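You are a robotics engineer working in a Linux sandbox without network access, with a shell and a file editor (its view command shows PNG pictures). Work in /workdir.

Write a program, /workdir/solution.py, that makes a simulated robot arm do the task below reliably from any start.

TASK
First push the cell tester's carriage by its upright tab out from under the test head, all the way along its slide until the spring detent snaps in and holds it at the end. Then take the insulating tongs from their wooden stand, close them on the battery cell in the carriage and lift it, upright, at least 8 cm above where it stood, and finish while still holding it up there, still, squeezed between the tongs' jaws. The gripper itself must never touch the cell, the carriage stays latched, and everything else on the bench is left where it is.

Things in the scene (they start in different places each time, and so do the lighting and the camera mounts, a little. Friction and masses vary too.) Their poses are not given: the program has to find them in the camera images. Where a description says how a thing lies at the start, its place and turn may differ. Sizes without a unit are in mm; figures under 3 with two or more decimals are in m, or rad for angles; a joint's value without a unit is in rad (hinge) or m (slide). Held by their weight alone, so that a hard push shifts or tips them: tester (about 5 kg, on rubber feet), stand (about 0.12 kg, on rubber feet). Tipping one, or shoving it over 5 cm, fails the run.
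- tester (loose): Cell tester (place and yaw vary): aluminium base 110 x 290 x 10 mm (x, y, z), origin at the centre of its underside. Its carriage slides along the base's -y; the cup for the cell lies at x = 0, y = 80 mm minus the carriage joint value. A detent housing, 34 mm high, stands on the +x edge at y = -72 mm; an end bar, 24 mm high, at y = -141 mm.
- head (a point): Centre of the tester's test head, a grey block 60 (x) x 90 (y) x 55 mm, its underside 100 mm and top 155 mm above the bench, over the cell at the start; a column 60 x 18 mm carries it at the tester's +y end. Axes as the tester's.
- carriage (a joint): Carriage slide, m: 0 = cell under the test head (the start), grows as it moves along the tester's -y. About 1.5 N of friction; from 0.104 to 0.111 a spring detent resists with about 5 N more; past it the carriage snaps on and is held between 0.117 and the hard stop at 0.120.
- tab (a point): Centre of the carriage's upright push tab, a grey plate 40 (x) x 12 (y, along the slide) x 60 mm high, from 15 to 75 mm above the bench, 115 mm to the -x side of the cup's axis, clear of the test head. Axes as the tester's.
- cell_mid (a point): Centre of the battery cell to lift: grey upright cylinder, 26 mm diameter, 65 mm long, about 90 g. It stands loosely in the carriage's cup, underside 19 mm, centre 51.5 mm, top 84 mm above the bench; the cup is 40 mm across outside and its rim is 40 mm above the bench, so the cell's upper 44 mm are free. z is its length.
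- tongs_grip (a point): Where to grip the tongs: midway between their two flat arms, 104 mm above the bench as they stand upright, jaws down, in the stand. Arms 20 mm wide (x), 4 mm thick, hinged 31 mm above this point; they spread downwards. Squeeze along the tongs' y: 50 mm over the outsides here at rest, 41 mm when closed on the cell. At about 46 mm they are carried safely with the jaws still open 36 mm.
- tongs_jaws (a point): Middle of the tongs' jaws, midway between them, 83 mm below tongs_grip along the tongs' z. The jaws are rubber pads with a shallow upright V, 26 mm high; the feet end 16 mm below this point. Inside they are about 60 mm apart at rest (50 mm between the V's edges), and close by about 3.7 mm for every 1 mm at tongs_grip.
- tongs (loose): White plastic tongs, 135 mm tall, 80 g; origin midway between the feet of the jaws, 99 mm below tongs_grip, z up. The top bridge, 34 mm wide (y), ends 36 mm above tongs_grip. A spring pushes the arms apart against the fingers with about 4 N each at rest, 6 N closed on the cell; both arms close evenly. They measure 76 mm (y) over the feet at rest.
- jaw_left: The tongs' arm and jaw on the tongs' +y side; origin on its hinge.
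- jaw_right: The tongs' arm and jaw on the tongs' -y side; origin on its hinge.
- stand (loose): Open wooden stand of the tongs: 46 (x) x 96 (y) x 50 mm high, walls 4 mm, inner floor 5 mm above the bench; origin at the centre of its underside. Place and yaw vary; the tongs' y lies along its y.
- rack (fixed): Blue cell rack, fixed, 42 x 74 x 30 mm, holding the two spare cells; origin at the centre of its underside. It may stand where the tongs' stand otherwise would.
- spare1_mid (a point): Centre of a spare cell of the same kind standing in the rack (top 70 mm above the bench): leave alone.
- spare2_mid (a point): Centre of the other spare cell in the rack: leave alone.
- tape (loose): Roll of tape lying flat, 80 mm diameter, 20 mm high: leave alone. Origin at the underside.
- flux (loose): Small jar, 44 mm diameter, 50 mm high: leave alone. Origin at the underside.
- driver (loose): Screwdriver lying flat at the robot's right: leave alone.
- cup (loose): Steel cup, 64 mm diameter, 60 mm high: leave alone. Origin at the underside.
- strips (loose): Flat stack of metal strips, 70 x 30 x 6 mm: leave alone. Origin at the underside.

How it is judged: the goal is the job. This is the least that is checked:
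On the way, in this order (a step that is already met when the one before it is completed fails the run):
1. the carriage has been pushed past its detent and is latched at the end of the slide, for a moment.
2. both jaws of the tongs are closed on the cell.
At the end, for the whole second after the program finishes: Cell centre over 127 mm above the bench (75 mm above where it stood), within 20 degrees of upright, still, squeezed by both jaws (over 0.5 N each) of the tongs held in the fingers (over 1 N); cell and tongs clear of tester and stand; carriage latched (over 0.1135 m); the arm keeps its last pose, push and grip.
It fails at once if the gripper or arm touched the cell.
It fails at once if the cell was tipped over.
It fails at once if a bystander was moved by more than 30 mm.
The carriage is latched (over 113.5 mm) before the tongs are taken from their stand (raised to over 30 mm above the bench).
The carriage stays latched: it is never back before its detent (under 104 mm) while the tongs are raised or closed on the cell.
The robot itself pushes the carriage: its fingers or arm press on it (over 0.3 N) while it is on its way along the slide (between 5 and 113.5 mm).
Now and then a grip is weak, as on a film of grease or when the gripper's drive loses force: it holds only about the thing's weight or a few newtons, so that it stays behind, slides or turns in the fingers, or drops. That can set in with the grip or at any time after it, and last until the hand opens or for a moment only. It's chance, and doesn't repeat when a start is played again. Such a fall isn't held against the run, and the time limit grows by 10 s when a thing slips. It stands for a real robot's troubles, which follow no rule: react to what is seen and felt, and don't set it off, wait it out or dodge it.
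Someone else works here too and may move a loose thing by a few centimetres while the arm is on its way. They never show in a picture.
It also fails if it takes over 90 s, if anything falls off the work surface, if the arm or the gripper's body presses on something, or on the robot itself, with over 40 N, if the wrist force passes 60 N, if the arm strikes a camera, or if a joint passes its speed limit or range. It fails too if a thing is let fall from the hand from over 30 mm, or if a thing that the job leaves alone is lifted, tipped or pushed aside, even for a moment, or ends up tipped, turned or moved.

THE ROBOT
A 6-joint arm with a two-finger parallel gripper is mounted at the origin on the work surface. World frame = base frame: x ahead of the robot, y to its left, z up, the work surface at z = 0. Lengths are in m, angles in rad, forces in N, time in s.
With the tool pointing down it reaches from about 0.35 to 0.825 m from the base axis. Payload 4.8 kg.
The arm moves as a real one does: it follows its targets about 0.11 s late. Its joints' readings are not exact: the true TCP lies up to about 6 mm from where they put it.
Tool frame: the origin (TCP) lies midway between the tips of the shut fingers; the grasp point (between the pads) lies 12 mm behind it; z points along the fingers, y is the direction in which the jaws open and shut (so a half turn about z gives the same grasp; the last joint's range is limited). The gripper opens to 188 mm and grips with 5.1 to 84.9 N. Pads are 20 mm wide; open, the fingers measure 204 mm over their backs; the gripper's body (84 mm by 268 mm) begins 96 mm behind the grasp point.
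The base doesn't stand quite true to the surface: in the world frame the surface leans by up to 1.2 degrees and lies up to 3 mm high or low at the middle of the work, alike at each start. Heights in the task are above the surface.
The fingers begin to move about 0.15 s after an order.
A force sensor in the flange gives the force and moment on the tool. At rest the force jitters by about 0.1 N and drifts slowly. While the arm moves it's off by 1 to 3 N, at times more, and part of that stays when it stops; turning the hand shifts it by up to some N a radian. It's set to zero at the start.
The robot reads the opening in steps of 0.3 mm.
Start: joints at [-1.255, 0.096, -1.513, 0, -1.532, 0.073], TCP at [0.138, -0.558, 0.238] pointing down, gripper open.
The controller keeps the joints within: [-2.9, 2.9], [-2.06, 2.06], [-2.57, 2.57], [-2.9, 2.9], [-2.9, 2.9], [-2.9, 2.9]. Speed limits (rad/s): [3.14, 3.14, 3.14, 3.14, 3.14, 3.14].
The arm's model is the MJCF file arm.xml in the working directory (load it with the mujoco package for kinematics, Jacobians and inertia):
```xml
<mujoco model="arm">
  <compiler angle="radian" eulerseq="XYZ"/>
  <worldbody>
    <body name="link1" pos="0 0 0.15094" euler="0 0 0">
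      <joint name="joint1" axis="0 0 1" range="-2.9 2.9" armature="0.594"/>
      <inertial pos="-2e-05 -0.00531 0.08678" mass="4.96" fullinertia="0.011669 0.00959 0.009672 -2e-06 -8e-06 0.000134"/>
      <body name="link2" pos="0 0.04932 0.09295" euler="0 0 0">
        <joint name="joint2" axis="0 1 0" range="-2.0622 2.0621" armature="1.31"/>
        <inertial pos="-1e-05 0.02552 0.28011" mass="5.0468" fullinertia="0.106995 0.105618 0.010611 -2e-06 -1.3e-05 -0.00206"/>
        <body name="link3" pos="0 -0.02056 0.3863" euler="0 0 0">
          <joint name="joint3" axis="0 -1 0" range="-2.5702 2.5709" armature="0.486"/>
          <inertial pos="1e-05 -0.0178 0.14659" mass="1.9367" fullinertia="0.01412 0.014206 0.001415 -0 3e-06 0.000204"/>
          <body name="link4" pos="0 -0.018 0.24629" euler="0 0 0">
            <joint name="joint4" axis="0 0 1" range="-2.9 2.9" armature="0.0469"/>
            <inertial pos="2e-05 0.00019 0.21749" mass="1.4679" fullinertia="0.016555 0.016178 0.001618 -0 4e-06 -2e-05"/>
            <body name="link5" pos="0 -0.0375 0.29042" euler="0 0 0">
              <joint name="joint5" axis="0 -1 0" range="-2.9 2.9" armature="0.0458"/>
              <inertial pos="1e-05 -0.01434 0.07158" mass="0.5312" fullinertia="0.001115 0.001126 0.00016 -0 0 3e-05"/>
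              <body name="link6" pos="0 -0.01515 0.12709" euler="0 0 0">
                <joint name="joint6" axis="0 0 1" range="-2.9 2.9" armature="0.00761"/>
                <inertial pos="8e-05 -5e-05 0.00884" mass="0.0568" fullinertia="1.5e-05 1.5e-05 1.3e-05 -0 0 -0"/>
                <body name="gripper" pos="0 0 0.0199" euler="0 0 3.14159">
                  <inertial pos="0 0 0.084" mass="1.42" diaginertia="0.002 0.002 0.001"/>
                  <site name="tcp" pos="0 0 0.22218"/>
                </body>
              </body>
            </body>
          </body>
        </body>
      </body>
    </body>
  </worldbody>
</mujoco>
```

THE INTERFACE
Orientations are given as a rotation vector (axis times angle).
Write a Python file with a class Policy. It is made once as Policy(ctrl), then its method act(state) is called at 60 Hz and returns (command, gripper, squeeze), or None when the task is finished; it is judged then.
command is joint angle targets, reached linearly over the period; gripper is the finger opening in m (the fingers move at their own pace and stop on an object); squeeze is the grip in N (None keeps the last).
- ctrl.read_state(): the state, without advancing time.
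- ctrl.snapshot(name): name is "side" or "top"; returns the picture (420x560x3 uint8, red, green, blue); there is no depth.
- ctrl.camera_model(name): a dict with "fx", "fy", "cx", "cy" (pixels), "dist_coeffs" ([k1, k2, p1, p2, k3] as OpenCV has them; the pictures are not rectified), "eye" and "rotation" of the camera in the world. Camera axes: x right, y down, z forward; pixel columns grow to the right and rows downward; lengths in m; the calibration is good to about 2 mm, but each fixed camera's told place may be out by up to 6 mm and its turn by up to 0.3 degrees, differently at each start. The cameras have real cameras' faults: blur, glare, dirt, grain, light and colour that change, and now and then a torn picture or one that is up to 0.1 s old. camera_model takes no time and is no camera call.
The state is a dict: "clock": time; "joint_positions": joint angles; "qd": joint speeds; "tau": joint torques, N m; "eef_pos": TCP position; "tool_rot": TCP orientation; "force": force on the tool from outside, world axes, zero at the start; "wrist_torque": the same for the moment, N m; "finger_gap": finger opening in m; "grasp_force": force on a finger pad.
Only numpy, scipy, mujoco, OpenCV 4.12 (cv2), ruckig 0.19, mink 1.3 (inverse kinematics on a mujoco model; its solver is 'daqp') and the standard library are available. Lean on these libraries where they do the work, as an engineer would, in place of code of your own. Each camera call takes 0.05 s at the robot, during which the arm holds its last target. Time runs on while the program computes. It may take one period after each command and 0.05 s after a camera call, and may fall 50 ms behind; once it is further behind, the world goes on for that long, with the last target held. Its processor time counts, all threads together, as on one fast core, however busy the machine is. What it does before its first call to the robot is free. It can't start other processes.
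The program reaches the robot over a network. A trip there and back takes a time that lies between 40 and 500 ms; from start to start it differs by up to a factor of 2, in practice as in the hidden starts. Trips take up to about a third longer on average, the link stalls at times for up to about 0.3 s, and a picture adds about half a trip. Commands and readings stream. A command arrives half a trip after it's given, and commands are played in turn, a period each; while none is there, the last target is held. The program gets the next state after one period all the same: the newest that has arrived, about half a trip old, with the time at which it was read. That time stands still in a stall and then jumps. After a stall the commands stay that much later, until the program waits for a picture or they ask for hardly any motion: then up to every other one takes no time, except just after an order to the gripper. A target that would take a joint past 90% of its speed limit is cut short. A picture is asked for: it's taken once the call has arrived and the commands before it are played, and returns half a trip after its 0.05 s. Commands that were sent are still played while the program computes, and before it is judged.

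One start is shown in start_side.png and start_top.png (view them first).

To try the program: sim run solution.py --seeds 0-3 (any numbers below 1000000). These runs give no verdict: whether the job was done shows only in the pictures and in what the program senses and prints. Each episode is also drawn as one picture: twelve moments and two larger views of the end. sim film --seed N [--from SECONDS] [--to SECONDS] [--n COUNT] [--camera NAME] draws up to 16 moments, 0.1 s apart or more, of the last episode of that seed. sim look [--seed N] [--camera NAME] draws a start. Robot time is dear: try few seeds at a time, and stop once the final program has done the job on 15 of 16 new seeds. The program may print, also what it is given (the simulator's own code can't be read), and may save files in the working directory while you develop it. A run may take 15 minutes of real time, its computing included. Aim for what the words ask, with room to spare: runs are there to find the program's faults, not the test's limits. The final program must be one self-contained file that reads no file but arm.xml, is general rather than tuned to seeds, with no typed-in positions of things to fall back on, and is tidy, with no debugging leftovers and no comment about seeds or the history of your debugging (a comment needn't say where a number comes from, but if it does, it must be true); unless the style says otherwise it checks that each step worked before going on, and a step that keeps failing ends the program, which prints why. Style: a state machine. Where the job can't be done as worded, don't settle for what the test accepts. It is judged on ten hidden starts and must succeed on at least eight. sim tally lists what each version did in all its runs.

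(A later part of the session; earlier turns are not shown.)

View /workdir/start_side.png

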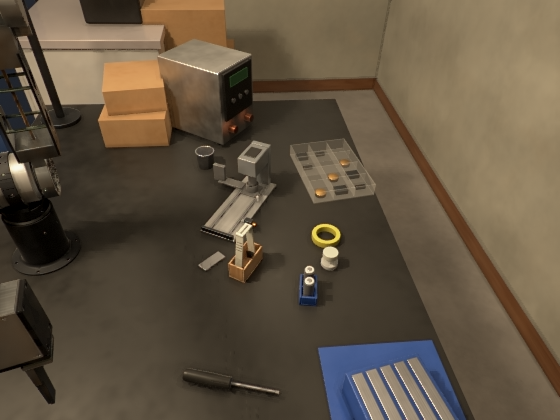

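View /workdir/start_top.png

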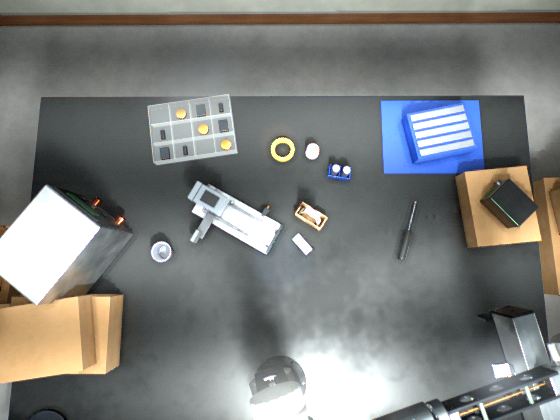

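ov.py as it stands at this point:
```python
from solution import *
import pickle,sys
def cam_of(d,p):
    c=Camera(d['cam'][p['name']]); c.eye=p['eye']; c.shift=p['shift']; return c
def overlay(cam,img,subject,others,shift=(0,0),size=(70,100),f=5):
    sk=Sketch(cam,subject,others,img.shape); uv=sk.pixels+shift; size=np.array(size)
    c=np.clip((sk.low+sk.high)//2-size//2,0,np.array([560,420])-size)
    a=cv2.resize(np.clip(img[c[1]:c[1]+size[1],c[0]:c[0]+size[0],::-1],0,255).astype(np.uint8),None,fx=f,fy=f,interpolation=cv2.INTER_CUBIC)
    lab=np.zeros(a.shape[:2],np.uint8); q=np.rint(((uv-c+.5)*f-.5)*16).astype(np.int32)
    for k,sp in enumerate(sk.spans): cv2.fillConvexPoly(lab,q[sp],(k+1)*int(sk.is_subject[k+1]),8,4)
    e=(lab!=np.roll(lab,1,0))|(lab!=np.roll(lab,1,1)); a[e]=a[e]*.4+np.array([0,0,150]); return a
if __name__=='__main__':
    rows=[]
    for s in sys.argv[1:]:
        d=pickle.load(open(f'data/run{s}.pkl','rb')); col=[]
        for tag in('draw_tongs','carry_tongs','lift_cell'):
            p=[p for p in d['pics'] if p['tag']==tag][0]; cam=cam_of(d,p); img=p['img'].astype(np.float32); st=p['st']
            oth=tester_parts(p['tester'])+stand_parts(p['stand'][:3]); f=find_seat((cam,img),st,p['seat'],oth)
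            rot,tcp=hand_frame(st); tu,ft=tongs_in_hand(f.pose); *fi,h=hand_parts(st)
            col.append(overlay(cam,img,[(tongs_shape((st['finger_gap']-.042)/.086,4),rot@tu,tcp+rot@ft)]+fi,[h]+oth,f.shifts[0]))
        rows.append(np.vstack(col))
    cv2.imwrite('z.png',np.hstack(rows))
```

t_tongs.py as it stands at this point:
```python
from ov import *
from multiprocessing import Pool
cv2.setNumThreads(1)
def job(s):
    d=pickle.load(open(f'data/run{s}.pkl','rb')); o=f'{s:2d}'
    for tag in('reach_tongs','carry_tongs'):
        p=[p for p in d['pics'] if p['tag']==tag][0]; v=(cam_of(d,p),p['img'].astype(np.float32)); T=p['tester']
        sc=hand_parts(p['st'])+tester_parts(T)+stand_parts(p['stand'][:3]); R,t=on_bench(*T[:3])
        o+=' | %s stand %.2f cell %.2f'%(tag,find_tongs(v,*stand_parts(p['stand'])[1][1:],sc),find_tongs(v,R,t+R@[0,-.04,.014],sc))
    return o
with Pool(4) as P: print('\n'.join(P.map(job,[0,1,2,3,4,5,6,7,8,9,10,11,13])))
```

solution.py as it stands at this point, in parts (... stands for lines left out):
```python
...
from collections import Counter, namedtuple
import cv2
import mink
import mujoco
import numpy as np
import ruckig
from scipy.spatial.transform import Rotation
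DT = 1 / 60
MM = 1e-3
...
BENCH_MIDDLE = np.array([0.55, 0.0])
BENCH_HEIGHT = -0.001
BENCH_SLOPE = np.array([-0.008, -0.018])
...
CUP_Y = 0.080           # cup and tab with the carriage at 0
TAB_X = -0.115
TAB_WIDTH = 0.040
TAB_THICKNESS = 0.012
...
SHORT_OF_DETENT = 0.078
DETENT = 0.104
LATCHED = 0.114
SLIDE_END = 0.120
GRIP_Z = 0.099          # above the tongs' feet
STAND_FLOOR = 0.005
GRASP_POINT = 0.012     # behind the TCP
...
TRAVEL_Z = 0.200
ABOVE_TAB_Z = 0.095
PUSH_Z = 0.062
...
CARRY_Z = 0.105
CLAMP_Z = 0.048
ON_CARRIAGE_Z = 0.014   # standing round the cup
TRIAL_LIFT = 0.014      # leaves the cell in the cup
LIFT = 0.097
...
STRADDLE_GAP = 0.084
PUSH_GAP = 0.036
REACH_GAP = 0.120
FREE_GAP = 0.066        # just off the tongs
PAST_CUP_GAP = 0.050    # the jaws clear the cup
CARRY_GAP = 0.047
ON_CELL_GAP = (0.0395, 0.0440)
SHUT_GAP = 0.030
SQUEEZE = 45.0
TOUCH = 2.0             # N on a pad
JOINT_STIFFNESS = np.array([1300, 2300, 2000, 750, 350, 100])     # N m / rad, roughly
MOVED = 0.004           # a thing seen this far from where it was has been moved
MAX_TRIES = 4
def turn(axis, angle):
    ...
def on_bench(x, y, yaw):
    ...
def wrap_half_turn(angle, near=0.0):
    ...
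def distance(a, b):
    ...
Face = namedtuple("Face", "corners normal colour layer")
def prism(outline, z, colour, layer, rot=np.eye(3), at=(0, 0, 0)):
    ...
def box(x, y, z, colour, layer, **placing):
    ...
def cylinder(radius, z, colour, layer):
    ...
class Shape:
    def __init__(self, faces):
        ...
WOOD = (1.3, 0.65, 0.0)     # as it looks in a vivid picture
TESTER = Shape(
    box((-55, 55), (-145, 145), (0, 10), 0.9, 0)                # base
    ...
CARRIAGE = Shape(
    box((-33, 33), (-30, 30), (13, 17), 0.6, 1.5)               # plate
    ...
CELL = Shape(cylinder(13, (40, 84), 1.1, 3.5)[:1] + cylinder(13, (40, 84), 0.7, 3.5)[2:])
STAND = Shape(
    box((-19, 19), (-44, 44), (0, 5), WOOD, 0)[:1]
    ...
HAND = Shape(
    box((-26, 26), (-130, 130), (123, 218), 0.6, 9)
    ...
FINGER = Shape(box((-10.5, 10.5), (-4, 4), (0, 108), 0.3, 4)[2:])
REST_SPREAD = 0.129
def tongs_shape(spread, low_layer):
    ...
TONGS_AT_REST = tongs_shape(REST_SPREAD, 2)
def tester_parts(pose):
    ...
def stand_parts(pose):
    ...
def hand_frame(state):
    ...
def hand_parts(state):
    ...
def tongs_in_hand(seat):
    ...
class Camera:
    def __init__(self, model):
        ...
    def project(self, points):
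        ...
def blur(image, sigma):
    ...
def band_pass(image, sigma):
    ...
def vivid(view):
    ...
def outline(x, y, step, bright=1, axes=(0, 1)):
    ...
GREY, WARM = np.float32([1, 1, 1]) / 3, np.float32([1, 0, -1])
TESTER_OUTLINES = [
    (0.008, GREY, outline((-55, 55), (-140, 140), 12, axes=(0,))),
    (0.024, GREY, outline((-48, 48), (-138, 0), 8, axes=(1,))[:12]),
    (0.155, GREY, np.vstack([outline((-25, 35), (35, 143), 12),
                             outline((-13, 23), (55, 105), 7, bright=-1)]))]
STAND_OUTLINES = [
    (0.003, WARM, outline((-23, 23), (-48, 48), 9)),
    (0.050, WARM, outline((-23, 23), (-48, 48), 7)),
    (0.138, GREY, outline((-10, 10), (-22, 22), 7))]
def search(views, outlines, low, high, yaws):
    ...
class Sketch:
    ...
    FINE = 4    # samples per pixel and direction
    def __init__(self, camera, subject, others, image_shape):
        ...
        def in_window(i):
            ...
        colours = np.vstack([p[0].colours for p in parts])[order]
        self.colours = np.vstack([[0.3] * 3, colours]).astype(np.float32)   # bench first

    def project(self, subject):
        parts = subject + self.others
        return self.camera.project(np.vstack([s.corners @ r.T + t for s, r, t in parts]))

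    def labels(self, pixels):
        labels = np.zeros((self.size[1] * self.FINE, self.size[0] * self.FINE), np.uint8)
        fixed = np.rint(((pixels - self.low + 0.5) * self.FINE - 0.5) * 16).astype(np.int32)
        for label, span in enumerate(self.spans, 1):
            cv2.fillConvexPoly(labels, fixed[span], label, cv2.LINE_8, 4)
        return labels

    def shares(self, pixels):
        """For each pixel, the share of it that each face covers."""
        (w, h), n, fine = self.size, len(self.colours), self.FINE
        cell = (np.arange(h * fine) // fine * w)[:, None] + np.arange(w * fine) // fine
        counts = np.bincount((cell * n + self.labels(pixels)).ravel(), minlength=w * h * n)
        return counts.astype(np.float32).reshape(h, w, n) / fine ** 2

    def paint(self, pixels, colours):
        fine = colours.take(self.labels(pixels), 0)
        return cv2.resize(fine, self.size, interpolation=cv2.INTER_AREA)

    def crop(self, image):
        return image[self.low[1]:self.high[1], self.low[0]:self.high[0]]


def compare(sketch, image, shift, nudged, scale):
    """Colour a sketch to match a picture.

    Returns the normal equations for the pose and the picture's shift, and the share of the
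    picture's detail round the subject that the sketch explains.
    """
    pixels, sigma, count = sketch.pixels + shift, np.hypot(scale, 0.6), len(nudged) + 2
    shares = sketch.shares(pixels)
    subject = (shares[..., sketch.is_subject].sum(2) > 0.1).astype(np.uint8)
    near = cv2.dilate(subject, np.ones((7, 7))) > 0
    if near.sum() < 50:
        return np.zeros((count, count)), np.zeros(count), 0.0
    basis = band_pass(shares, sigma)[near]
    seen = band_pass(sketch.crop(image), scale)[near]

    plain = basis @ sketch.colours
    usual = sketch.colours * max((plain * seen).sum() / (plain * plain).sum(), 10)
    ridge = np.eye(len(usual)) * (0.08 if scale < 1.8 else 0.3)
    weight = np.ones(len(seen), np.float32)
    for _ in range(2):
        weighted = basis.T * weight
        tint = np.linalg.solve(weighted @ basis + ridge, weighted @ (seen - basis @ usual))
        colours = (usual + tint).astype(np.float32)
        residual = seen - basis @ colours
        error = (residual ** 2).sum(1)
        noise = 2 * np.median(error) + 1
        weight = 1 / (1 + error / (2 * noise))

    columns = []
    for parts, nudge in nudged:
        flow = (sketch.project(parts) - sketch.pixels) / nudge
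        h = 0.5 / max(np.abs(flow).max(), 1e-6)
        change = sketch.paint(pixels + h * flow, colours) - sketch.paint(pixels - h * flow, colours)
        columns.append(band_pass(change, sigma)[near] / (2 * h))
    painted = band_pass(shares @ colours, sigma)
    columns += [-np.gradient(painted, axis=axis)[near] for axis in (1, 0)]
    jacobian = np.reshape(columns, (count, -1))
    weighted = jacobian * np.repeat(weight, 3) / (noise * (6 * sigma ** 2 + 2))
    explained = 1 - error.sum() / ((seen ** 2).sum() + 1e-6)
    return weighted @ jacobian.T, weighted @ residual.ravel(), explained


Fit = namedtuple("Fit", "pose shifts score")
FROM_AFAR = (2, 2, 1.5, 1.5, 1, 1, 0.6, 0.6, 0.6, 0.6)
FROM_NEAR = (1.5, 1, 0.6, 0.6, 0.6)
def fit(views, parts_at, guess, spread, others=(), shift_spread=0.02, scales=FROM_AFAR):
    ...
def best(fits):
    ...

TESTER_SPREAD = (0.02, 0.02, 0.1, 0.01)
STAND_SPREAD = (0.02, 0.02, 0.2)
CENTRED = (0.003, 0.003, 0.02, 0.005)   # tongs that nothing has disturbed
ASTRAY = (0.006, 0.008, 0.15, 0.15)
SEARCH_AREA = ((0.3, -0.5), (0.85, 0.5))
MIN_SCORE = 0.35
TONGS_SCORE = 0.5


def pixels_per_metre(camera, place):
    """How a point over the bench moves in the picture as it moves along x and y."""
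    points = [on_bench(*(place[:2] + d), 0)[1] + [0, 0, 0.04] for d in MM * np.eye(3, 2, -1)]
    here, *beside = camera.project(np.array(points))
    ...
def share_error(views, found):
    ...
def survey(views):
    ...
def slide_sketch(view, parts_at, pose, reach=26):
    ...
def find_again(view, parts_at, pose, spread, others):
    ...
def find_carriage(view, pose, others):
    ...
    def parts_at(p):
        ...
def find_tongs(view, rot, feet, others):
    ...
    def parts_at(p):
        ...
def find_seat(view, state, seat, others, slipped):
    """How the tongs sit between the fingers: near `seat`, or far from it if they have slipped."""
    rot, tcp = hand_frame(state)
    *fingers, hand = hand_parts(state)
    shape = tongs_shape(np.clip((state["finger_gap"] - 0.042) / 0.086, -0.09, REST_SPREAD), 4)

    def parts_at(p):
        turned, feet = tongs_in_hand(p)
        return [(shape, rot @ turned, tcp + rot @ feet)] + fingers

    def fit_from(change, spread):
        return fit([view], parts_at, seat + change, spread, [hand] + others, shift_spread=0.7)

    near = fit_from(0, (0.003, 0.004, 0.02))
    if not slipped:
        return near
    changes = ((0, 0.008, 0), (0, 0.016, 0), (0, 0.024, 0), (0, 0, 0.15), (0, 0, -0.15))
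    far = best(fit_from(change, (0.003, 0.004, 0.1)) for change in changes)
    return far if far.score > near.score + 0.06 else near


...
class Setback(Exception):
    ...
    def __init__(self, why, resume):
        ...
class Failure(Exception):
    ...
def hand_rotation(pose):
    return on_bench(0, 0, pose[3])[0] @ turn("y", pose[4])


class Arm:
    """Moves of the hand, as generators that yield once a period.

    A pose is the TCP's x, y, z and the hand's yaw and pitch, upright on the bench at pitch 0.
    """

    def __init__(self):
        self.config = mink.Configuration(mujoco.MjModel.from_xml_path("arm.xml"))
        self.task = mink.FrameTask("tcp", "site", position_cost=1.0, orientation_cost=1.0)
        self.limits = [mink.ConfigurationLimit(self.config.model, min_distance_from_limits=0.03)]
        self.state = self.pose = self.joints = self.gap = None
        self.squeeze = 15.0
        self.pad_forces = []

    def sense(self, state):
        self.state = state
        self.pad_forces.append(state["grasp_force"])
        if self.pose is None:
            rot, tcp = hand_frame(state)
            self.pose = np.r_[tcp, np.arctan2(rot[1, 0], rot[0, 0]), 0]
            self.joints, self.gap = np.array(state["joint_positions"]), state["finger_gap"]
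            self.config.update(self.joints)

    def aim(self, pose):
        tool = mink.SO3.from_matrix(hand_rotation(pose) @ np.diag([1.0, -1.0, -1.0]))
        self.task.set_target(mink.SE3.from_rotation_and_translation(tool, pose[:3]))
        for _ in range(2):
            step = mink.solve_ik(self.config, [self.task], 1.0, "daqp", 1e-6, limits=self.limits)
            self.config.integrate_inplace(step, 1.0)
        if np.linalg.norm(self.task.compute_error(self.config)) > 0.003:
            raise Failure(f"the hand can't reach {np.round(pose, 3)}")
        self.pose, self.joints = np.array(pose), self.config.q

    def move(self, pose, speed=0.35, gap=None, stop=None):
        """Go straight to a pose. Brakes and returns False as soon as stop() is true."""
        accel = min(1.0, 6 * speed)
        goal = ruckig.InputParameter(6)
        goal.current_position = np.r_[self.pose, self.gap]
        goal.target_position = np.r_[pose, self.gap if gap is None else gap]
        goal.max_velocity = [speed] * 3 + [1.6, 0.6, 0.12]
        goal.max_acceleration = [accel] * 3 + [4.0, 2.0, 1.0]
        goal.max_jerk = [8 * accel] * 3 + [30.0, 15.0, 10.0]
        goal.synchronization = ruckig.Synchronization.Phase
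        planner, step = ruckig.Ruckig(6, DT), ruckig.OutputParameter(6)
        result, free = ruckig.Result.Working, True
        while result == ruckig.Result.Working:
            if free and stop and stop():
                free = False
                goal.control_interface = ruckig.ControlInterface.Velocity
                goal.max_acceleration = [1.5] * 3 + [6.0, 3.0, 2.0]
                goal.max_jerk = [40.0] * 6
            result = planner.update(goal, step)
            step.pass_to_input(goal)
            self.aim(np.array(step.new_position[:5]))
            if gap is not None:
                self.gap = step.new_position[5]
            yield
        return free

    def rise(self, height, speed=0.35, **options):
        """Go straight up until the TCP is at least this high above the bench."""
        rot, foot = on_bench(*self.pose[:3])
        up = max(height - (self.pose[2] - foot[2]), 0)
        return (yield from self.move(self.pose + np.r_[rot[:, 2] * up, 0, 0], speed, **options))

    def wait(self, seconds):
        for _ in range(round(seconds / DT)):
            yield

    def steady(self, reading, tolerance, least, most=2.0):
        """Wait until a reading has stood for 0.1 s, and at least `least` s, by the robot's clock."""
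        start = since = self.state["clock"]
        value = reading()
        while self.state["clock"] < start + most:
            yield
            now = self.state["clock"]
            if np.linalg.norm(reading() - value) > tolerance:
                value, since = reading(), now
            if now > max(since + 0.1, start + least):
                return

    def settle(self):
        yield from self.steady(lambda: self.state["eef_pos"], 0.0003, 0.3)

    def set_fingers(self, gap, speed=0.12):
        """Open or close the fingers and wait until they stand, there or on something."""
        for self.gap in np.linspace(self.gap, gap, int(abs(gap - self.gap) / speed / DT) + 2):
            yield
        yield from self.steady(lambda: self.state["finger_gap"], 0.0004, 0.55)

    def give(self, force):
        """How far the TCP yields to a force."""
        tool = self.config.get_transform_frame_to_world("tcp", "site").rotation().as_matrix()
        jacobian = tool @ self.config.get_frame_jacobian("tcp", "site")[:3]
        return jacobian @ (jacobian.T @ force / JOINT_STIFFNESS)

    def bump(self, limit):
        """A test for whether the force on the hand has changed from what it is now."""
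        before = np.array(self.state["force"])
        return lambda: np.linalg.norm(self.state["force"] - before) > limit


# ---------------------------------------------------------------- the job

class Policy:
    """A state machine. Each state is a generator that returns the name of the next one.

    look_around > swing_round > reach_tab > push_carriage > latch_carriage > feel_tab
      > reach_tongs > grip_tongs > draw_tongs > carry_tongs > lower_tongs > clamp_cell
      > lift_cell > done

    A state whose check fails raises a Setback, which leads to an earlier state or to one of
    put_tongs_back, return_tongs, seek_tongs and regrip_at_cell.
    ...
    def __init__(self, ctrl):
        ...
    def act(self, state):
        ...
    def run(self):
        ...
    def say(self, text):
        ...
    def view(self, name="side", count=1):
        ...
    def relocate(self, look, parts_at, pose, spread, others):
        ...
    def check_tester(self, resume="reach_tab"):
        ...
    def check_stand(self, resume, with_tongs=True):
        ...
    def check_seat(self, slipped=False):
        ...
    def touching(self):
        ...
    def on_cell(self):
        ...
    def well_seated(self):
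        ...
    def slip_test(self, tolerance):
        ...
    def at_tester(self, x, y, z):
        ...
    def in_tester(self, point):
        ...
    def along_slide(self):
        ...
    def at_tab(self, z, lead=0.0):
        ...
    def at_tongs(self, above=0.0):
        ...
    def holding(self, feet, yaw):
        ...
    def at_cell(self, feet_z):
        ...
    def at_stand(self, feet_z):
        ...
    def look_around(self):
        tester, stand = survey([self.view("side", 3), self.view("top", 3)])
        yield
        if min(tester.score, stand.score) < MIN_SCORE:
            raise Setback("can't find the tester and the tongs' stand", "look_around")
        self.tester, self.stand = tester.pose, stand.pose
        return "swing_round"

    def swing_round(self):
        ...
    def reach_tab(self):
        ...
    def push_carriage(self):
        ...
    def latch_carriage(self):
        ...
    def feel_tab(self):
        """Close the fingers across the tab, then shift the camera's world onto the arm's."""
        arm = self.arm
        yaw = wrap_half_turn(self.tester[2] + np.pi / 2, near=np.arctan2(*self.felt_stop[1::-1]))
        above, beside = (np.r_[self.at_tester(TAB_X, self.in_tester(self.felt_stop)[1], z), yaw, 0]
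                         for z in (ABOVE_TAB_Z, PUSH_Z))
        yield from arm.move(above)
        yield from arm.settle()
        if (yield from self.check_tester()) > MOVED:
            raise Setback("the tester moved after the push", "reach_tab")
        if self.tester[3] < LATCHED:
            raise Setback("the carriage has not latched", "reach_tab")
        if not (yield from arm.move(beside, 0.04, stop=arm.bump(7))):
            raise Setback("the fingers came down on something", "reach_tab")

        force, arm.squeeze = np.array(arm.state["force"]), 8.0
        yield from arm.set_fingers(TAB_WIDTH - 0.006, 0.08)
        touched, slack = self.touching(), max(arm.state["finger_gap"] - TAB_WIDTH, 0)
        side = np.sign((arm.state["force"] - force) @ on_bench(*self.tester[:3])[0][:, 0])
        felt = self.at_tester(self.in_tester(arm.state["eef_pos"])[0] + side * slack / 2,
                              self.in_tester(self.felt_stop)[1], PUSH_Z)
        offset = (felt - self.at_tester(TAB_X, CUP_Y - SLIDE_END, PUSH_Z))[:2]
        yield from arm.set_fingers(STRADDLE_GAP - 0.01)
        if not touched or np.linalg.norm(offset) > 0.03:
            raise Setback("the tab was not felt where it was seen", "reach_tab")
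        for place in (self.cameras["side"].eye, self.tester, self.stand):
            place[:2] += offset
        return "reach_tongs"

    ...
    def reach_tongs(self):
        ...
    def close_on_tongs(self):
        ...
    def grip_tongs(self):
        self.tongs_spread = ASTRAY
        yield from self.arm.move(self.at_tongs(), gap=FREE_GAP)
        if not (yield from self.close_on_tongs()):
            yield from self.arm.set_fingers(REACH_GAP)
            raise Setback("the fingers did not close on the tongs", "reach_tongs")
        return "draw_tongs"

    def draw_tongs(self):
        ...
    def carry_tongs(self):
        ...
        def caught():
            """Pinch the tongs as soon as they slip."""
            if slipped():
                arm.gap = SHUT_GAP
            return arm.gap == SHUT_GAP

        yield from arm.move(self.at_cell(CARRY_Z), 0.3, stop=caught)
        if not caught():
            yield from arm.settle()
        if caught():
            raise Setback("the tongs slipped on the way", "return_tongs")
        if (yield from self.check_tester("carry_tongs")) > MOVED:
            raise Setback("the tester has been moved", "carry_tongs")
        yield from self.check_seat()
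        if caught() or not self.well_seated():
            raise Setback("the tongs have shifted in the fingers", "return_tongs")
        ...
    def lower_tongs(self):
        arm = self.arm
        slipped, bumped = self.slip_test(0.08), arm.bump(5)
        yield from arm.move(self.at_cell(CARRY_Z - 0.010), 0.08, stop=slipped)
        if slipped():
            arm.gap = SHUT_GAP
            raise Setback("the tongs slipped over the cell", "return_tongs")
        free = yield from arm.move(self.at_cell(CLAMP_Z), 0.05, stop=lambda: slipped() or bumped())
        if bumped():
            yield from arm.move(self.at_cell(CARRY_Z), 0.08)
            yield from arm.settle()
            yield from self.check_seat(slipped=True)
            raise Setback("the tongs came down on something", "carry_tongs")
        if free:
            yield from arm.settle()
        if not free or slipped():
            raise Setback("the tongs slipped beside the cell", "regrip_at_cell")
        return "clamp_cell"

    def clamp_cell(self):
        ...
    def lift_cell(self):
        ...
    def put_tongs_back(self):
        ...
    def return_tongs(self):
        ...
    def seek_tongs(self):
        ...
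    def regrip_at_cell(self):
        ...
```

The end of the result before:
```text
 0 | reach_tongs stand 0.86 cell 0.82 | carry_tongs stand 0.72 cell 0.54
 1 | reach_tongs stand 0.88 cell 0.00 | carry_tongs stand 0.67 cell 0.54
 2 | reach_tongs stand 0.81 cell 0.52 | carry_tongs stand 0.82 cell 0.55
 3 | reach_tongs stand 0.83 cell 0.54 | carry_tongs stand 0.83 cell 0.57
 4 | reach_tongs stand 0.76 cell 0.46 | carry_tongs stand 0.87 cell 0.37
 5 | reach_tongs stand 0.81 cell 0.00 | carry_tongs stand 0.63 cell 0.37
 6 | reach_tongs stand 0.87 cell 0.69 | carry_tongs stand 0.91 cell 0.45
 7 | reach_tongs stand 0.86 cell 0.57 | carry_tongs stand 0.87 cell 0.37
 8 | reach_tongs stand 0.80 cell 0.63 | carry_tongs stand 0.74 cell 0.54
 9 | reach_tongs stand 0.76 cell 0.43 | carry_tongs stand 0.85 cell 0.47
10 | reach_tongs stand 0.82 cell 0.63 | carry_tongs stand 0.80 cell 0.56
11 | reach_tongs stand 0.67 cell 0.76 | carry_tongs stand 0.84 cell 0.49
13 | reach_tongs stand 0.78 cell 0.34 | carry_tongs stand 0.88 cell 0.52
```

```bash
cd /workdir; python - <<'E'
t=open('solution.py').read()
def rep(a,b,c=1):
    global t
    assert a in t,a
    t=t.replace(a,b)
rep('''    def labels(self, pixels):''','''    def labels(self, pixels, with_subject=True):''')
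rep('''            cv2.fillConvexPoly(labels, fixed[span], label, cv2.LINE_8, 4)''','''            if with_subject or not self.is_subject[label]:
                cv2.fillConvexPoly(labels, fixed[span], label, cv2.LINE_8, 4)''')
rep("def shares(self, pixels):","def shares(self, pixels, with_subject=True):")
rep('''        counts = np.bincount((cell * n + self.labels(pixels)).ravel(), minlength=w * h * n)''','''        bins = cell * n + self.labels(pixels, with_subject)
        counts = np.bincount(bins.ravel(), minlength=w * h * n)''')
a=t.index("def compare("); b=t.index("def best(")
t=t[:a]+'''class Match:
    """A sketch coloured to match a picture, in the detail of one scale round the subject."""

    def __init__(self, sketch, image, shift, scale):
        self.sketch, self.pixels, self.scale = sketch, sketch.pixels + shift, scale
        self.sigma = np.hypot(scale, 0.6)   # with the lens's blur
        self.shares = sketch.shares(self.pixels)
        subject = (self.shares[..., sketch.is_subject].sum(2) > 0.1).astype(np.uint8)
        self.near = cv2.dilate(subject, np.ones((7, 7))) > 0
        self.visible = self.near.sum() > 50
        if self.visible:
            self.seen = band_pass(sketch.crop(image), scale)[self.near]
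            self.colours, self.residual, self.weight = self.colour(self.shares)

    def colour(self, shares):
        """Robust least squares for the faces' colours, drawn towards their usual ones."""
        basis = band_pass(shares, self.sigma)[self.near]
        plain = basis @ self.sketch.colours
        usual = self.sketch.colours * max((plain * self.seen).sum() / ((plain ** 2).sum() + 1e-6), 10)
        ridge = np.eye(len(usual)) * (0.08 if self.scale < 1.8 else 0.3)
        weight = np.ones(len(basis), np.float32)
        for _ in range(2):
            weighted = basis.T * weight
            tint = np.linalg.solve(weighted @ basis + ridge, weighted @ (self.seen - basis @ usual))
            colours = (usual + tint).astype(np.float32)
            residual = self.seen - basis @ colours
            error = (residual ** 2).sum(1)
            noise = 2 * np.median(error) + 1
            weight = 1 / (1 + error / (2 * noise))
        return colours, residual, weight / noise

    def normal_equations(self, nudged):
        """For the pose, given the subject nudged in each of its terms, and the picture's shift."""
        sketch, columns = self.sketch, []
        for subject in nudged:
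            flow = (sketch.project(subject) - sketch.pixels) / NUDGE
            h = 0.5 / max(np.abs(flow).max(), 1e-6)
            ahead, behind = (sketch.paint(self.pixels + s * flow, self.colours) for s in (h, -h))
            columns.append(band_pass(ahead - behind, self.sigma)[self.near] / (2 * h))
        painted = band_pass(self.shares @ self.colours, self.sigma)
        columns += [-np.gradient(painted, axis=axis)[self.near] for axis in (1, 0)]
        jacobian = np.reshape(columns, (len(columns), -1))
        weighted = jacobian * np.repeat(self.weight, 3) / (6 * self.sigma ** 2 + 2)
        return weighted @ jacobian.T, weighted @ self.residual.ravel()

    def score(self):
        """The share that the subject explains of the detail that the other shapes do not."""
        if not self.visible:
            return 0.0
        without = self.colour(self.sketch.shares(self.pixels, with_subject=False))[1]
        return 1 - (self.residual ** 2).sum() / ((without ** 2).sum() + 1e-6)


Fit = namedtuple("Fit", "pose shifts score")
NUDGE = 1e-4
FROM_AFAR = (2, 2, 1.5, 1.5, 1, 1, 0.6, 0.6, 0.6, 0.6)
FROM_NEAR = (1.5, 1, 0.6, 0.6, 0.6)


def fit(views, parts_at, guess, spread, others=(), shift_spread=0.02, scales=FROM_AFAR):
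    """Refine a pose, and a shift of each picture, by Gauss-Newton from blurred to sharp."""
    n = len(guess)
    start = np.r_[guess, np.zeros(2 * len(views))]
    prior = np.r_[spread, [shift_spread] * 2 * len(views)] ** -2.0
    x = start.copy()
    for scale in scales:
        subject = parts_at(x[:n])
        nudged = [parts_at(x[:n] + NUDGE * e) for e in np.eye(n)]
        hessian, gradient, matches = np.diag(prior), prior * (start - x), []
        for k, (camera, image) in enumerate(views):
            index = np.r_[:n, n + 2 * k, n + 2 * k + 1]
            sketch = Sketch(camera, subject, list(others), image.shape)
            matches.append(Match(sketch, image, x[index[n:]], scale))
            if matches[-1].visible:
                a, b = matches[-1].normal_equations(nudged)
                hessian[np.ix_(index, index)] += a
                gradient[index] += b
        x += 1.25 * np.linalg.solve(hessian, gradient)
    return Fit(x[:n], x[n:].reshape(-1, 2), float(np.mean([m.score() for m in matches])))


'''+t[b:]
open('solution.py','w').write(t)
E
cat > t_all.py <<'E'
from ov import *
from multiprocessing import Pool
cv2.setNumThreads(1); np.set_printoptions(suppress=True,precision=0,linewidth=250)
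def job(s):
    d=pickle.load(open(f'data/run{s}.pkl','rb')); o=f'{s:2d}'; seen=set()
    for p in d['pics'][2:]:
        v=(cam_of(d,p),p['img'].astype(np.float32)); T=p['tester']; H=hand_parts(p['st']); tag=p['tag']
        if 'tab' in tag or 'carriage' in tag:
            f=find_again(v,tester_parts,T,TESTER_SPREAD,H); c=find_carriage(v,f.pose,H); o+=f' {f.score:.2f}/{c.pose[0]*1e3:.0f}'
        elif tag=='reach_tongs': o+=' S%.2f'%find_again(vivid(v),stand_parts,p['stand'],STAND_SPREAD+CENTRED,H+tester_parts(T)).score
        elif tag not in seen:
            seen.add(tag); oth=tester_parts(T)+stand_parts(p['stand'][:3]); f=find_seat(v,p['st'],p['seat'],oth,True); g=find_seat(v,p['st'],p['seat']-[0,.014,0],oth,True); o+=f' {f.pose*1e3}{f.score:.2f} {(g.pose-f.pose)[1]*1e3:.0f}'
    return o
with Pool(4) as P: print('\n'.join(P.map(job,[0,1,2,3,4,5,6,7,8,9,10,11,13])))
E
export OMP_NUM_THREADS=1 OPENBLAS_NUM_THREADS=1; python t_tongs.py; python t_all.py
```

```text
 0 | reach_tongs stand 0.79 cell 0.01 | carry_tongs stand -0.30 cell 0.07
 1 | reach_tongs stand 0.82 cell 0.00 | carry_tongs stand 0.10 cell 0.41
 2 | reach_tongs stand 0.58 cell 0.22 | carry_tongs stand -0.01 cell 0.23
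 3 | reach_tongs stand 0.67 cell 0.23 | carry_tongs stand 0.07 cell 0.10
 4 | reach_tongs stand 0.28 cell -1.01 | carry_tongs stand -0.23 cell -0.09
 5 | reach_tongs stand 0.68 cell 0.00 | carry_tongs stand -0.70 cell -0.00
 6 | reach_tongs stand 0.80 cell -0.16 | carry_tongs stand 0.09 cell 0.21
 7 | reach_tongs stand 0.65 cell -0.67 | carry_tongs stand -0.52 cell 0.10
 8 | reach_tongs stand 0.67 cell 0.21 | carry_tongs stand 0.09 cell 0.37
 9 | reach_tongs stand 0.26 cell -0.55 | carry_tongs stand -0.06 cell -0.14
10 | reach_tongs stand 0.69 cell -0.66 | carry_tongs stand -1.01 cell -0.09
11 | reach_tongs stand 0.55 cell -0.52 | carry_tongs stand 0.08 cell -0.04
13 | reach_tongs stand 0.23 cell 0.10 | carry_tongs stand -0.06 cell 0.11
 0 0.76/-1 0.74/-1 0.75/77 0.75/121 0.78/120 S0.78 S0.67 [ 3. -1. 16.]0.56 -3 [ 2.  0. 21.]0.67 1 [ 2.  1. 24.]0.53 1
 1 0.69/1 0.61/0 0.45/76 0.59/120 S0.77 S0.67 [ 2. -1. 11.]0.42 1 [  3.  -0. -14.]0.79 1 [ 4.  0. -5.]0.72 1
 2 0.79/-0 0.78/-0 0.77/80 0.77/120 0.77/120 S0.72 S0.68 [-1. -3.  8.]0.78 -1 [ -3.   1. -15.]0.66 0 [ -3.   0. -76.]0.55 1
 3 0.71/1 0.70/0 0.64/82 0.66/120 S0.82 S0.80 [ -1.  -1. -14.]0.61 -2 [-3.  4. 13.]0.69 0 [ -0.   4. -29.]0.49 -13
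 4 0.60/-2 0.57/-2 0.56/82 0.54/123 0.60/122 S0.81 S0.75 [  1.  -1. -17.]0.45 0 [-2.  1.  5.]0.60 -4 [ -3.   1. -12.]0.50 1
 5 0.78/1 0.75/1 0.74/81 0.75/122 0.72/121 S0.72 S0.50 [ 0. -2.  6.]0.40 -3 [3. 0. 7.]0.71 -5 [2. 3. 1.]0.55 0
 6 0.74/-5 0.71/-5 0.70/84 0.75/121 0.74/121 S0.83 S0.79 [-1.  2.  4.]0.65 3 [ 1.  1. -3.]0.59 -6 [-1. -3. 29.]0.39 -3
 7 0.81/-0 0.81/-3 0.77/79 0.78/121 0.67/120 S0.83 S0.78 [-1.  1.  7.]0.67 -3 [-2.  0.  4.]0.69 -0 [-0.  3. 10.]0.51 -11
 8 0.85/-1 0.83/-1 0.78/74 0.79/121 0.79/120 S0.80 S0.77 [-1. -1. -2.]0.76 1 [  -1.    6. -222.]0.65 -21 [  3.   0. -49.]0.73 2
 9 0.80/0 0.80/-0 0.77/80 0.78/120 0.72/120 S0.80 S0.70 [-1. -1. -1.]0.80 2 [-2.  2. 22.]0.62 6 [-1. -3.  9.]0.47 10
10 0.72/0 0.68/0 0.68/87 0.74/119 0.76/119 S0.84 S0.77 [ 1. -0. 20.]0.21 -6 [ 1.  2. 11.]0.45 -0 [-2.  1. 13.]0.40 0
11 0.72/0 0.74/-3 0.67/84 0.65/122 0.67/121 S0.73 S0.66 [-0.  1. -6.]0.63 -1 [-8. -1. 14.]0.73 -9 [-7. -2. 15.]0.69 -9
13 0.74/0 0.74/1 0.70/82 0.70/120 0.67/120 S0.70 S0.71 [-0.  5. 17.]0.71 -10 [-0.  3.  8.]0.75 -0 [-0.  3.  5.]0.63 -1
```

```bash
cd /workdir; sed -i 's/^TONGS_SCORE = 0.5/TONGS_SCORE = 0.2/; s/near.score + 0.06/near.score + 0.04/' solution.py
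cat > go.sh <<'E'
#!/bin/bash
# go.sh seeds [fault]
cd /workdir; n=dev${2:+_$2}; cat solution.py devtail.py > $n.py
[ -n "$2" ] && { echo "FAULT='$2'"; cat faults.py; } >> $n.py
sim run $n.py --seeds $1 > /tmp/o_$n 2>&1; cat /tmp/o_$n >> all.log; grep -v KEY /tmp/o_$n
python - /tmp/o_$n <<'P'
import re,os,time,sys
t=open(sys.argv[1]).read()
for s,k in re.findall(r'seed (\d+): (?:ran|stop).*?KEY (\w+)',t,re.S):
    if os.path.exists(f'data/r_{k}.pkl'):
        if os.path.exists(f'data/run{s}.pkl'): os.rename(f'data/run{s}.pkl',f'data/run{s}_{int(time.time())}.pkl')
        os.rename(f'data/r_{k}.pkl',f'data/run{s}.pkl')
P
E
cat > faults.py <<'E'
_Q=Policy
class Policy(_Q):
    done_=None
    def once(s,k,cond):
        if s.done_ is None: s.done_={}
        if cond and k not in s.done_:
            s.done_[k]=s.arm.state['clock']; s.say('  INJECT '+k); return True
    def active(s,k): return s.done_.get(k,-1)>=0
    def act(s,st):
        r=super().act(st)
        if r is None: return r
        q,g,f=r; c=s.current; z=s.arm.pose[2]; s.once('',False)
        if 'A' in FAULT:
            s.once('A',c=='draw_tongs')
            if s.active('A'):
                if g>.06: s.done_['A']=-1
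                g=max(g,.056)
        if 'B' in FAULT:
            s.once('B',c=='carry_tongs' and np.linalg.norm(s.arm.pose[:2]-s.stand[:2])>.1)
            if s.active('B') and g>.04 and c=='carry_tongs': g=.0435
            elif s.active('B'): s.done_['B']=-1
        if 'C' in FAULT:
            s.once('C',c=='lower_tongs' and z<.145)
            if s.active('C'):
                if g>.06: s.done_['C']=-1
                g=max(g,.058)
        if 'D' in FAULT:
            s.once('D',c=='lift_cell')
            if s.active('D'):
                if g>.06: s.done_['D']=-1
                g=max(g,.046)
        if 'E' in FAULT and s.once('E',c=='lift_cell' and z>.22):
            old=s.check_seat
            def fake(slipped=False):
                yield from old(slipped); s.check_seat=old; raise Setback('fake slide','regrip_at_cell')
            s.check_seat=fake
        if 'F' in FAULT:
            if s.once('F1',c=='swing_round'): s.tester[:3]+=[.025,-.025,.15]
            if s.once('F2',c=='reach_tongs'): s.stand[:3]+=[-.03,.025,-.25]
            if s.once('F3',c=='draw_tongs'): s.tester[:3]+=[.02,.03,-.1]
        return q,g,f
E
(./go.sh 12 > /tmp/a1 &  ./go.sh 14 AB > /tmp/a2 & ./go.sh 15 DE > /tmp/a3 & ./go.sh 16 FC >/tmp/a4 ; wait); cat /tmp/a[1-4] | grep -v -E "tester_parts\] d=-?0\.[0-9] -?0\.[0-9] |F at peak"
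```

```text
seed 12: ran (45.79 s, 3.44 s of it while the program computed)
  peaks (forces smoothed over 0.04 s; joint_speed as a share of its limit): {'wrist_N': 21.68, 'joint_speed': 0.52}
  printed:
      1.6 s, look_around:   tester 572.1 161.3 -96.1 0.9 0.81 [-0.  0.  0. -0.] stand 629.8 -157.9 -515.2 0.6 -0.9 -13.4 -1.8 0.77
      6.9 s, reach_tab:   [carriage] 0.7 0.71
      8.8 s, reach_tab:   [carriage] -0.4 0.68
     12.9 s, push_carriage:   [carriage] 71.6 0.68
     15.9 s, latch_carriage:   [carriage] 120.6 0.68
     17.1 s, feel_tab:   peak push 19.8, at stop 6.9
     19.7 s, feel_tab:   [carriage] 121.5 0.73
     23.1 s, reach_tongs:   offset 2.1 -8.1 0.0
     27.1 s, reach_tongs:   [stand_parts] d=1.9 -1.1 5.0 | 0.8 -1.6 -12.6 -2.6 s=0.88
     29.1 s, reach_tongs:   [stand_parts] d=-0.0 0.2 -4.3 | 0.8 -1.7 -18.7 -5.3 s=0.83
     34.0 s, draw_tongs:   [seat] -0.4 1.9 1.6 shift [[-0.9 -0.6]] s=0.82 F=4.3 gap=47.0
     36.7 s, carry_tongs:   [tester_parts] d=0.2 1.1 4.2 | 122.0 s=0.67
     36.9 s, carry_tongs:   [carriage] 121.8 0.67
     37.2 s, carry_tongs:   [seat] -3.7 3.4 18.3 shift [[-0.2 -0.3]] s=0.71 F=4.3 gap=47.0
     41.9 s, lift_cell:   [seat] -3.6 1.3 16.2 shift [[-0.2 -0. ]] s=0.72 F=44.7 gap=41.3
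     44.1 s, lift_cell:   [seat] -2.7 0.6 22.3 shift [[-0.5 -0. ]] s=0.73 F=44.7 gap=41.3
     44.3 s, done: the carriage is latched and the cell is held up in the tongs
seed 12 drawn, picture: /workdir/pics/film_41_12.png
1 run
seed 14: ran (82.53 s, 6.17 s of it while the program computed)
  peaks (forces smoothed over 0.04 s; joint_speed as a share of its limit): {'wrist_N': 24.37, 'joint_speed': 0.52}
  printed:
      1.7 s, look_around:   tester 521.0 216.3 219.1 0.8 0.77 [-0.  0. -0.  0.] stand 490.4 -281.0 -261.7 -0.8 -1.0 -18.6 -0.6 0.78
      6.8 s, reach_tab:   [carriage] -0.1 0.73
      8.8 s, reach_tab:   [carriage] -1.7 0.68
     12.9 s, push_carriage:   [carriage] 73.6 0.62
     16.4 s, latch_carriage:   [carriage] 118.5 0.70
     17.7 s, feel_tab:   peak push 22.4, at stop 6.6
     20.3 s, feel_tab:   [carriage] 123.4 0.74
     23.7 s, reach_tongs:   offset 3.0 -5.9 0.0
     27.7 s, reach_tongs:   [stand_parts] d=2.2 -1.7 -1.6 | -0.5 -1.6 -26.3 -0.5 s=0.75
     29.9 s, reach_tongs:   [stand_parts] d=-0.1 0.1 -0.7 | -0.9 -1.5 -26.9 -2.2 s=0.75
     32.0 s, draw_tongs:   INJECT A
     33.3 s, draw_tongs: the tongs slid in the fingers
     33.3 s, put_tongs_back:   enter
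     35.4 s, seek_tongs:   enter
     37.0 s, seek_tongs:   [tongs] 0.85
     37.0 s, seek_tongs:   [tongs] 0.45
     39.3 s, reach_tongs:   [stand_parts] d=0.1 -0.1 1.7 | -1.0 -1.1 -36.7 1.7 s=0.74
     41.3 s, reach_tongs:   [stand_parts] d=-0.0 0.0 -0.2 | -1.5 -0.2 -33.6 -1.0 s=0.76
     46.3 s, draw_tongs:   [seat] -2.1 -2.0 -9.6 shift [[-0.   0.3]] s=0.73 F=4.2 gap=47.0
     47.0 s, carry_tongs:   INJECT B
     47.5 s, carry_tongs: the tongs slipped on the way
     47.5 s, return_tongs:   enter
     50.9 s, return_tongs:   [seat] -1.2 -2.0 -1.1 shift [[0.1 0.1]] s=0.71 F=45.0 gap=39.7
     51.6 s, return_tongs:   [stand_parts] d=0.1 0.1 -1.1 |  s=0.78
     57.8 s, seek_tongs:   enter
     60.0 s, seek_tongs:   [tongs] 0.86
     60.0 s, seek_tongs:   [tongs] 0.35
     62.3 s, reach_tongs:   [stand_parts] d=-0.0 -0.1 -0.8 | 0.8 4.0 9.7 -1.8 s=0.78
     64.3 s, reach_tongs:   [stand_parts] d=-0.0 0.2 -0.7 | 1.6 3.0 4.1 -8.4 s=0.75
     69.5 s, draw_tongs:   [seat] -2.7 -1.0 4.3 shift [[0.1 0.3]] s=0.74 F=4.2 gap=47.0
     73.1 s, carry_tongs:   [tester_parts] d=0.6 -1.1 1.5 | 122.0 s=0.57
     73.3 s, carry_tongs:   [carriage] 122.0 0.66
     73.7 s, carry_tongs:   [seat] -2.3 1.8 28.4 shift [[-0.7  0.3]] s=0.78 F=4.2 gap=47.0
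     78.4 s, lift_cell:   [seat] -2.3 1.2 10.0 shift [[-0.8  0.6]] s=0.85 F=44.6 gap=41.3
     80.7 s, lift_cell:   [seat] -3.6 3.2 12.1 shift [[-0.5  0.3]] s=0.81 F=44.7 gap=41.3
     81.0 s, done: the carriage is latched and the cell is held up in the tongs
seed 14 drawn, picture: /workdir/pics/film_42_14.png
1 run
seed 15: ran (70.01 s, 6.04 s of it while the program computed)
  peaks (forces smoothed over 0.04 s; joint_speed as a share of its limit): {'wrist_N': 22.8, 'joint_speed': 0.66}
  printed:
      1.4 s, look_around:   tester 528.9 99.7 -485.3 -0.6 0.71 [ 0.  0.  0. -0.] stand 426.3 -106.3 714.1 -1.8 -3.6 45.1 5.6 0.81
      6.3 s, reach_tab:   [carriage] -0.5 0.69
      8.1 s, reach_tab:   [carriage] -0.8 0.68
     12.0 s, push_carriage:   [carriage] 75.9 0.67
     14.6 s, latch_carriage:   [carriage] 121.9 0.64
     15.8 s, feel_tab:   peak push 22.8, at stop 5.3
     18.4 s, feel_tab:   [carriage] 121.0 0.72
     21.8 s, reach_tongs:   offset 0.1 -4.9 0.0
     24.9 s, reach_tongs:   [stand_parts] d=0.2 1.3 -0.8 | -3.0 -4.9 51.4 6.4 s=0.91
     26.8 s, reach_tongs:   [stand_parts] d=-0.1 0.2 0.5 | -3.3 -5.4 48.1 7.2 s=0.86
     31.6 s, draw_tongs:   [seat] 3.8 4.0 -12.9 shift [[-0.6 -0.5]] s=0.66 F=4.1 gap=47.0
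     34.4 s, carry_tongs:   [carriage] 120.8 0.50
     34.7 s, carry_tongs:   [seat] 2.8 0.3 0.2 shift [[-0.2  0.4]] s=0.76 F=4.1 gap=47.0
     38.0 s, lift_cell:   INJECT D
     39.4 s, lift_cell:   [seat] 5.1 3.0 1.0 shift [[-1.3 -0.5]] s=0.63 F=4.3 gap=46.1
     39.9 s, lift_cell: the jaws have lost their grip on the cell
     39.9 s, regrip_at_cell:   enter
     47.1 s, regrip_at_cell:   [seat] -0.9 -0.4 29.2 shift [[-0.5 -0.1]] s=0.68 F=4.0 gap=47.0
     50.3 s, lift_cell:   [seat] 0.9 0.8 19.2 shift [[-1.4 -0.4]] s=0.67 F=45.0 gap=41.0
     51.7 s, lift_cell:   INJECT E
     52.5 s, lift_cell:   [seat] -0.1 -0.2 24.7 shift [[-0.8  0.1]] s=0.63 F=45.0 gap=41.0
     52.9 s, lift_cell: fake slide
     52.9 s, regrip_at_cell:   enter
     62.8 s, regrip_at_cell:   [seat] 2.3 3.8 10.4 shift [[-1.2 -0.7]] s=0.61 F=4.1 gap=47.0
     66.0 s, lift_cell:   [seat] 3.1 2.2 12.6 shift [[-1.3 -0.2]] s=0.66 F=44.8 gap=41.3
     68.1 s, lift_cell:   [seat] 1.2 0.1 5.1 shift [[-0.7  0.6]] s=0.62 F=44.8 gap=41.3
     68.5 s, done: the carriage is latched and the cell is held up in the tongs
seed 15 drawn, picture: /workdir/pics/film_44_15.png
1 run
seed 16: ran (60.13 s, 5.38 s of it while the program computed)
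  peaks (forces smoothed over 0.04 s; joint_speed as a share of its limit): {'wrist_N': 20.66, 'joint_speed': 0.52}
  printed:
      1.7 s, look_around:   tester 557.3 80.1 -32.0 -0.0 0.80 [-0.  0.  0.  0.] stand 587.0 -204.2 -121.7 1.3 -4.0 -25.4 -4.2 0.76
      2.8 s, swing_round:   INJECT F1
      6.3 s, reach_tab:   [tester_parts] d=-24.9 24.9 -146.0 | 0.4 s=0.74
      7.3 s, reach_tab:   [carriage] -0.2 0.74
      7.3 s, reach_tab: the tester has been moved
      9.1 s, reach_tab:   [carriage] -0.4 0.74
     10.8 s, reach_tab:   [carriage] -0.8 0.65
     14.9 s, push_carriage:   [carriage] 79.7 0.67
     17.8 s, latch_carriage:   [carriage] 120.4 0.62
     19.1 s, feel_tab:   peak push 18.8, at stop 11.9
     21.7 s, feel_tab:   [carriage] 121.1 0.77
     25.0 s, reach_tongs:   offset -0.4 1.9 0.0
     25.0 s, reach_tongs:   INJECT F2
     28.9 s, reach_tongs:   [stand_parts] d=33.4 -25.0 249.7 | 1.6 -4.4 -31.3 -8.2 s=0.90
     29.5 s, reach_tongs:   [stand_parts] d=0.0 -0.0 0.5 | 2.0 -4.3 -34.0 -11.8 s=0.90
     29.6 s, reach_tongs: the tongs have been moved
     32.2 s, reach_tongs:   [stand_parts] d=0.0 0.2 0.4 | 1.9 -5.6 -19.0 -14.5 s=0.86
     34.2 s, reach_tongs:   [stand_parts] d=-0.0 0.3 0.2 | 2.8 -4.9 -14.5 -14.0 s=0.75
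     36.3 s, draw_tongs:   INJECT F3
     39.3 s, draw_tongs:   [seat] -2.5 2.0 1.8 shift [[ 0.  -0.2]] s=0.81 F=4.2 gap=47.0
     41.7 s, carry_tongs:   [tester_parts] d=-20.1 -30.4 98.5 | 121.5 s=0.59
     42.6 s, carry_tongs:   [tester_parts] d=0.1 1.3 -0.0 | 122.6 s=0.62
     42.7 s, carry_tongs:   [carriage] 122.5 0.75
     42.7 s, carry_tongs: the tester has been moved
     44.3 s, carry_tongs:   [carriage] 122.3 0.71
     44.7 s, carry_tongs:   [seat] -3.1 2.3 10.2 shift [[-0.2 -0.6]] s=0.72 F=4.2 gap=47.0
     46.1 s, lower_tongs:   INJECT C
     46.9 s, lower_tongs: the tongs slipped beside the cell
     46.9 s, regrip_at_cell:   enter
     52.9 s, regrip_at_cell:   [seat] -0.8 2.8 -4.0 shift [[ 0.1 -0.6]] s=0.63 F=4.0 gap=47.0
     56.2 s, lift_cell:   [seat] -0.5 1.6 3.8 shift [[-0.  -0.8]] s=0.68 F=44.8 gap=41.3
     58.3 s, lift_cell:   [seat] -0.8 1.7 4.7 shift [[ 0.  -0.5]] s=0.67 F=44.8 gap=41.3
     58.7 s, done: the carriage is latched and the cell is held up in the tongs
seed 16 drawn, picture: /workdir/pics/film_43_16.png
1 run
```

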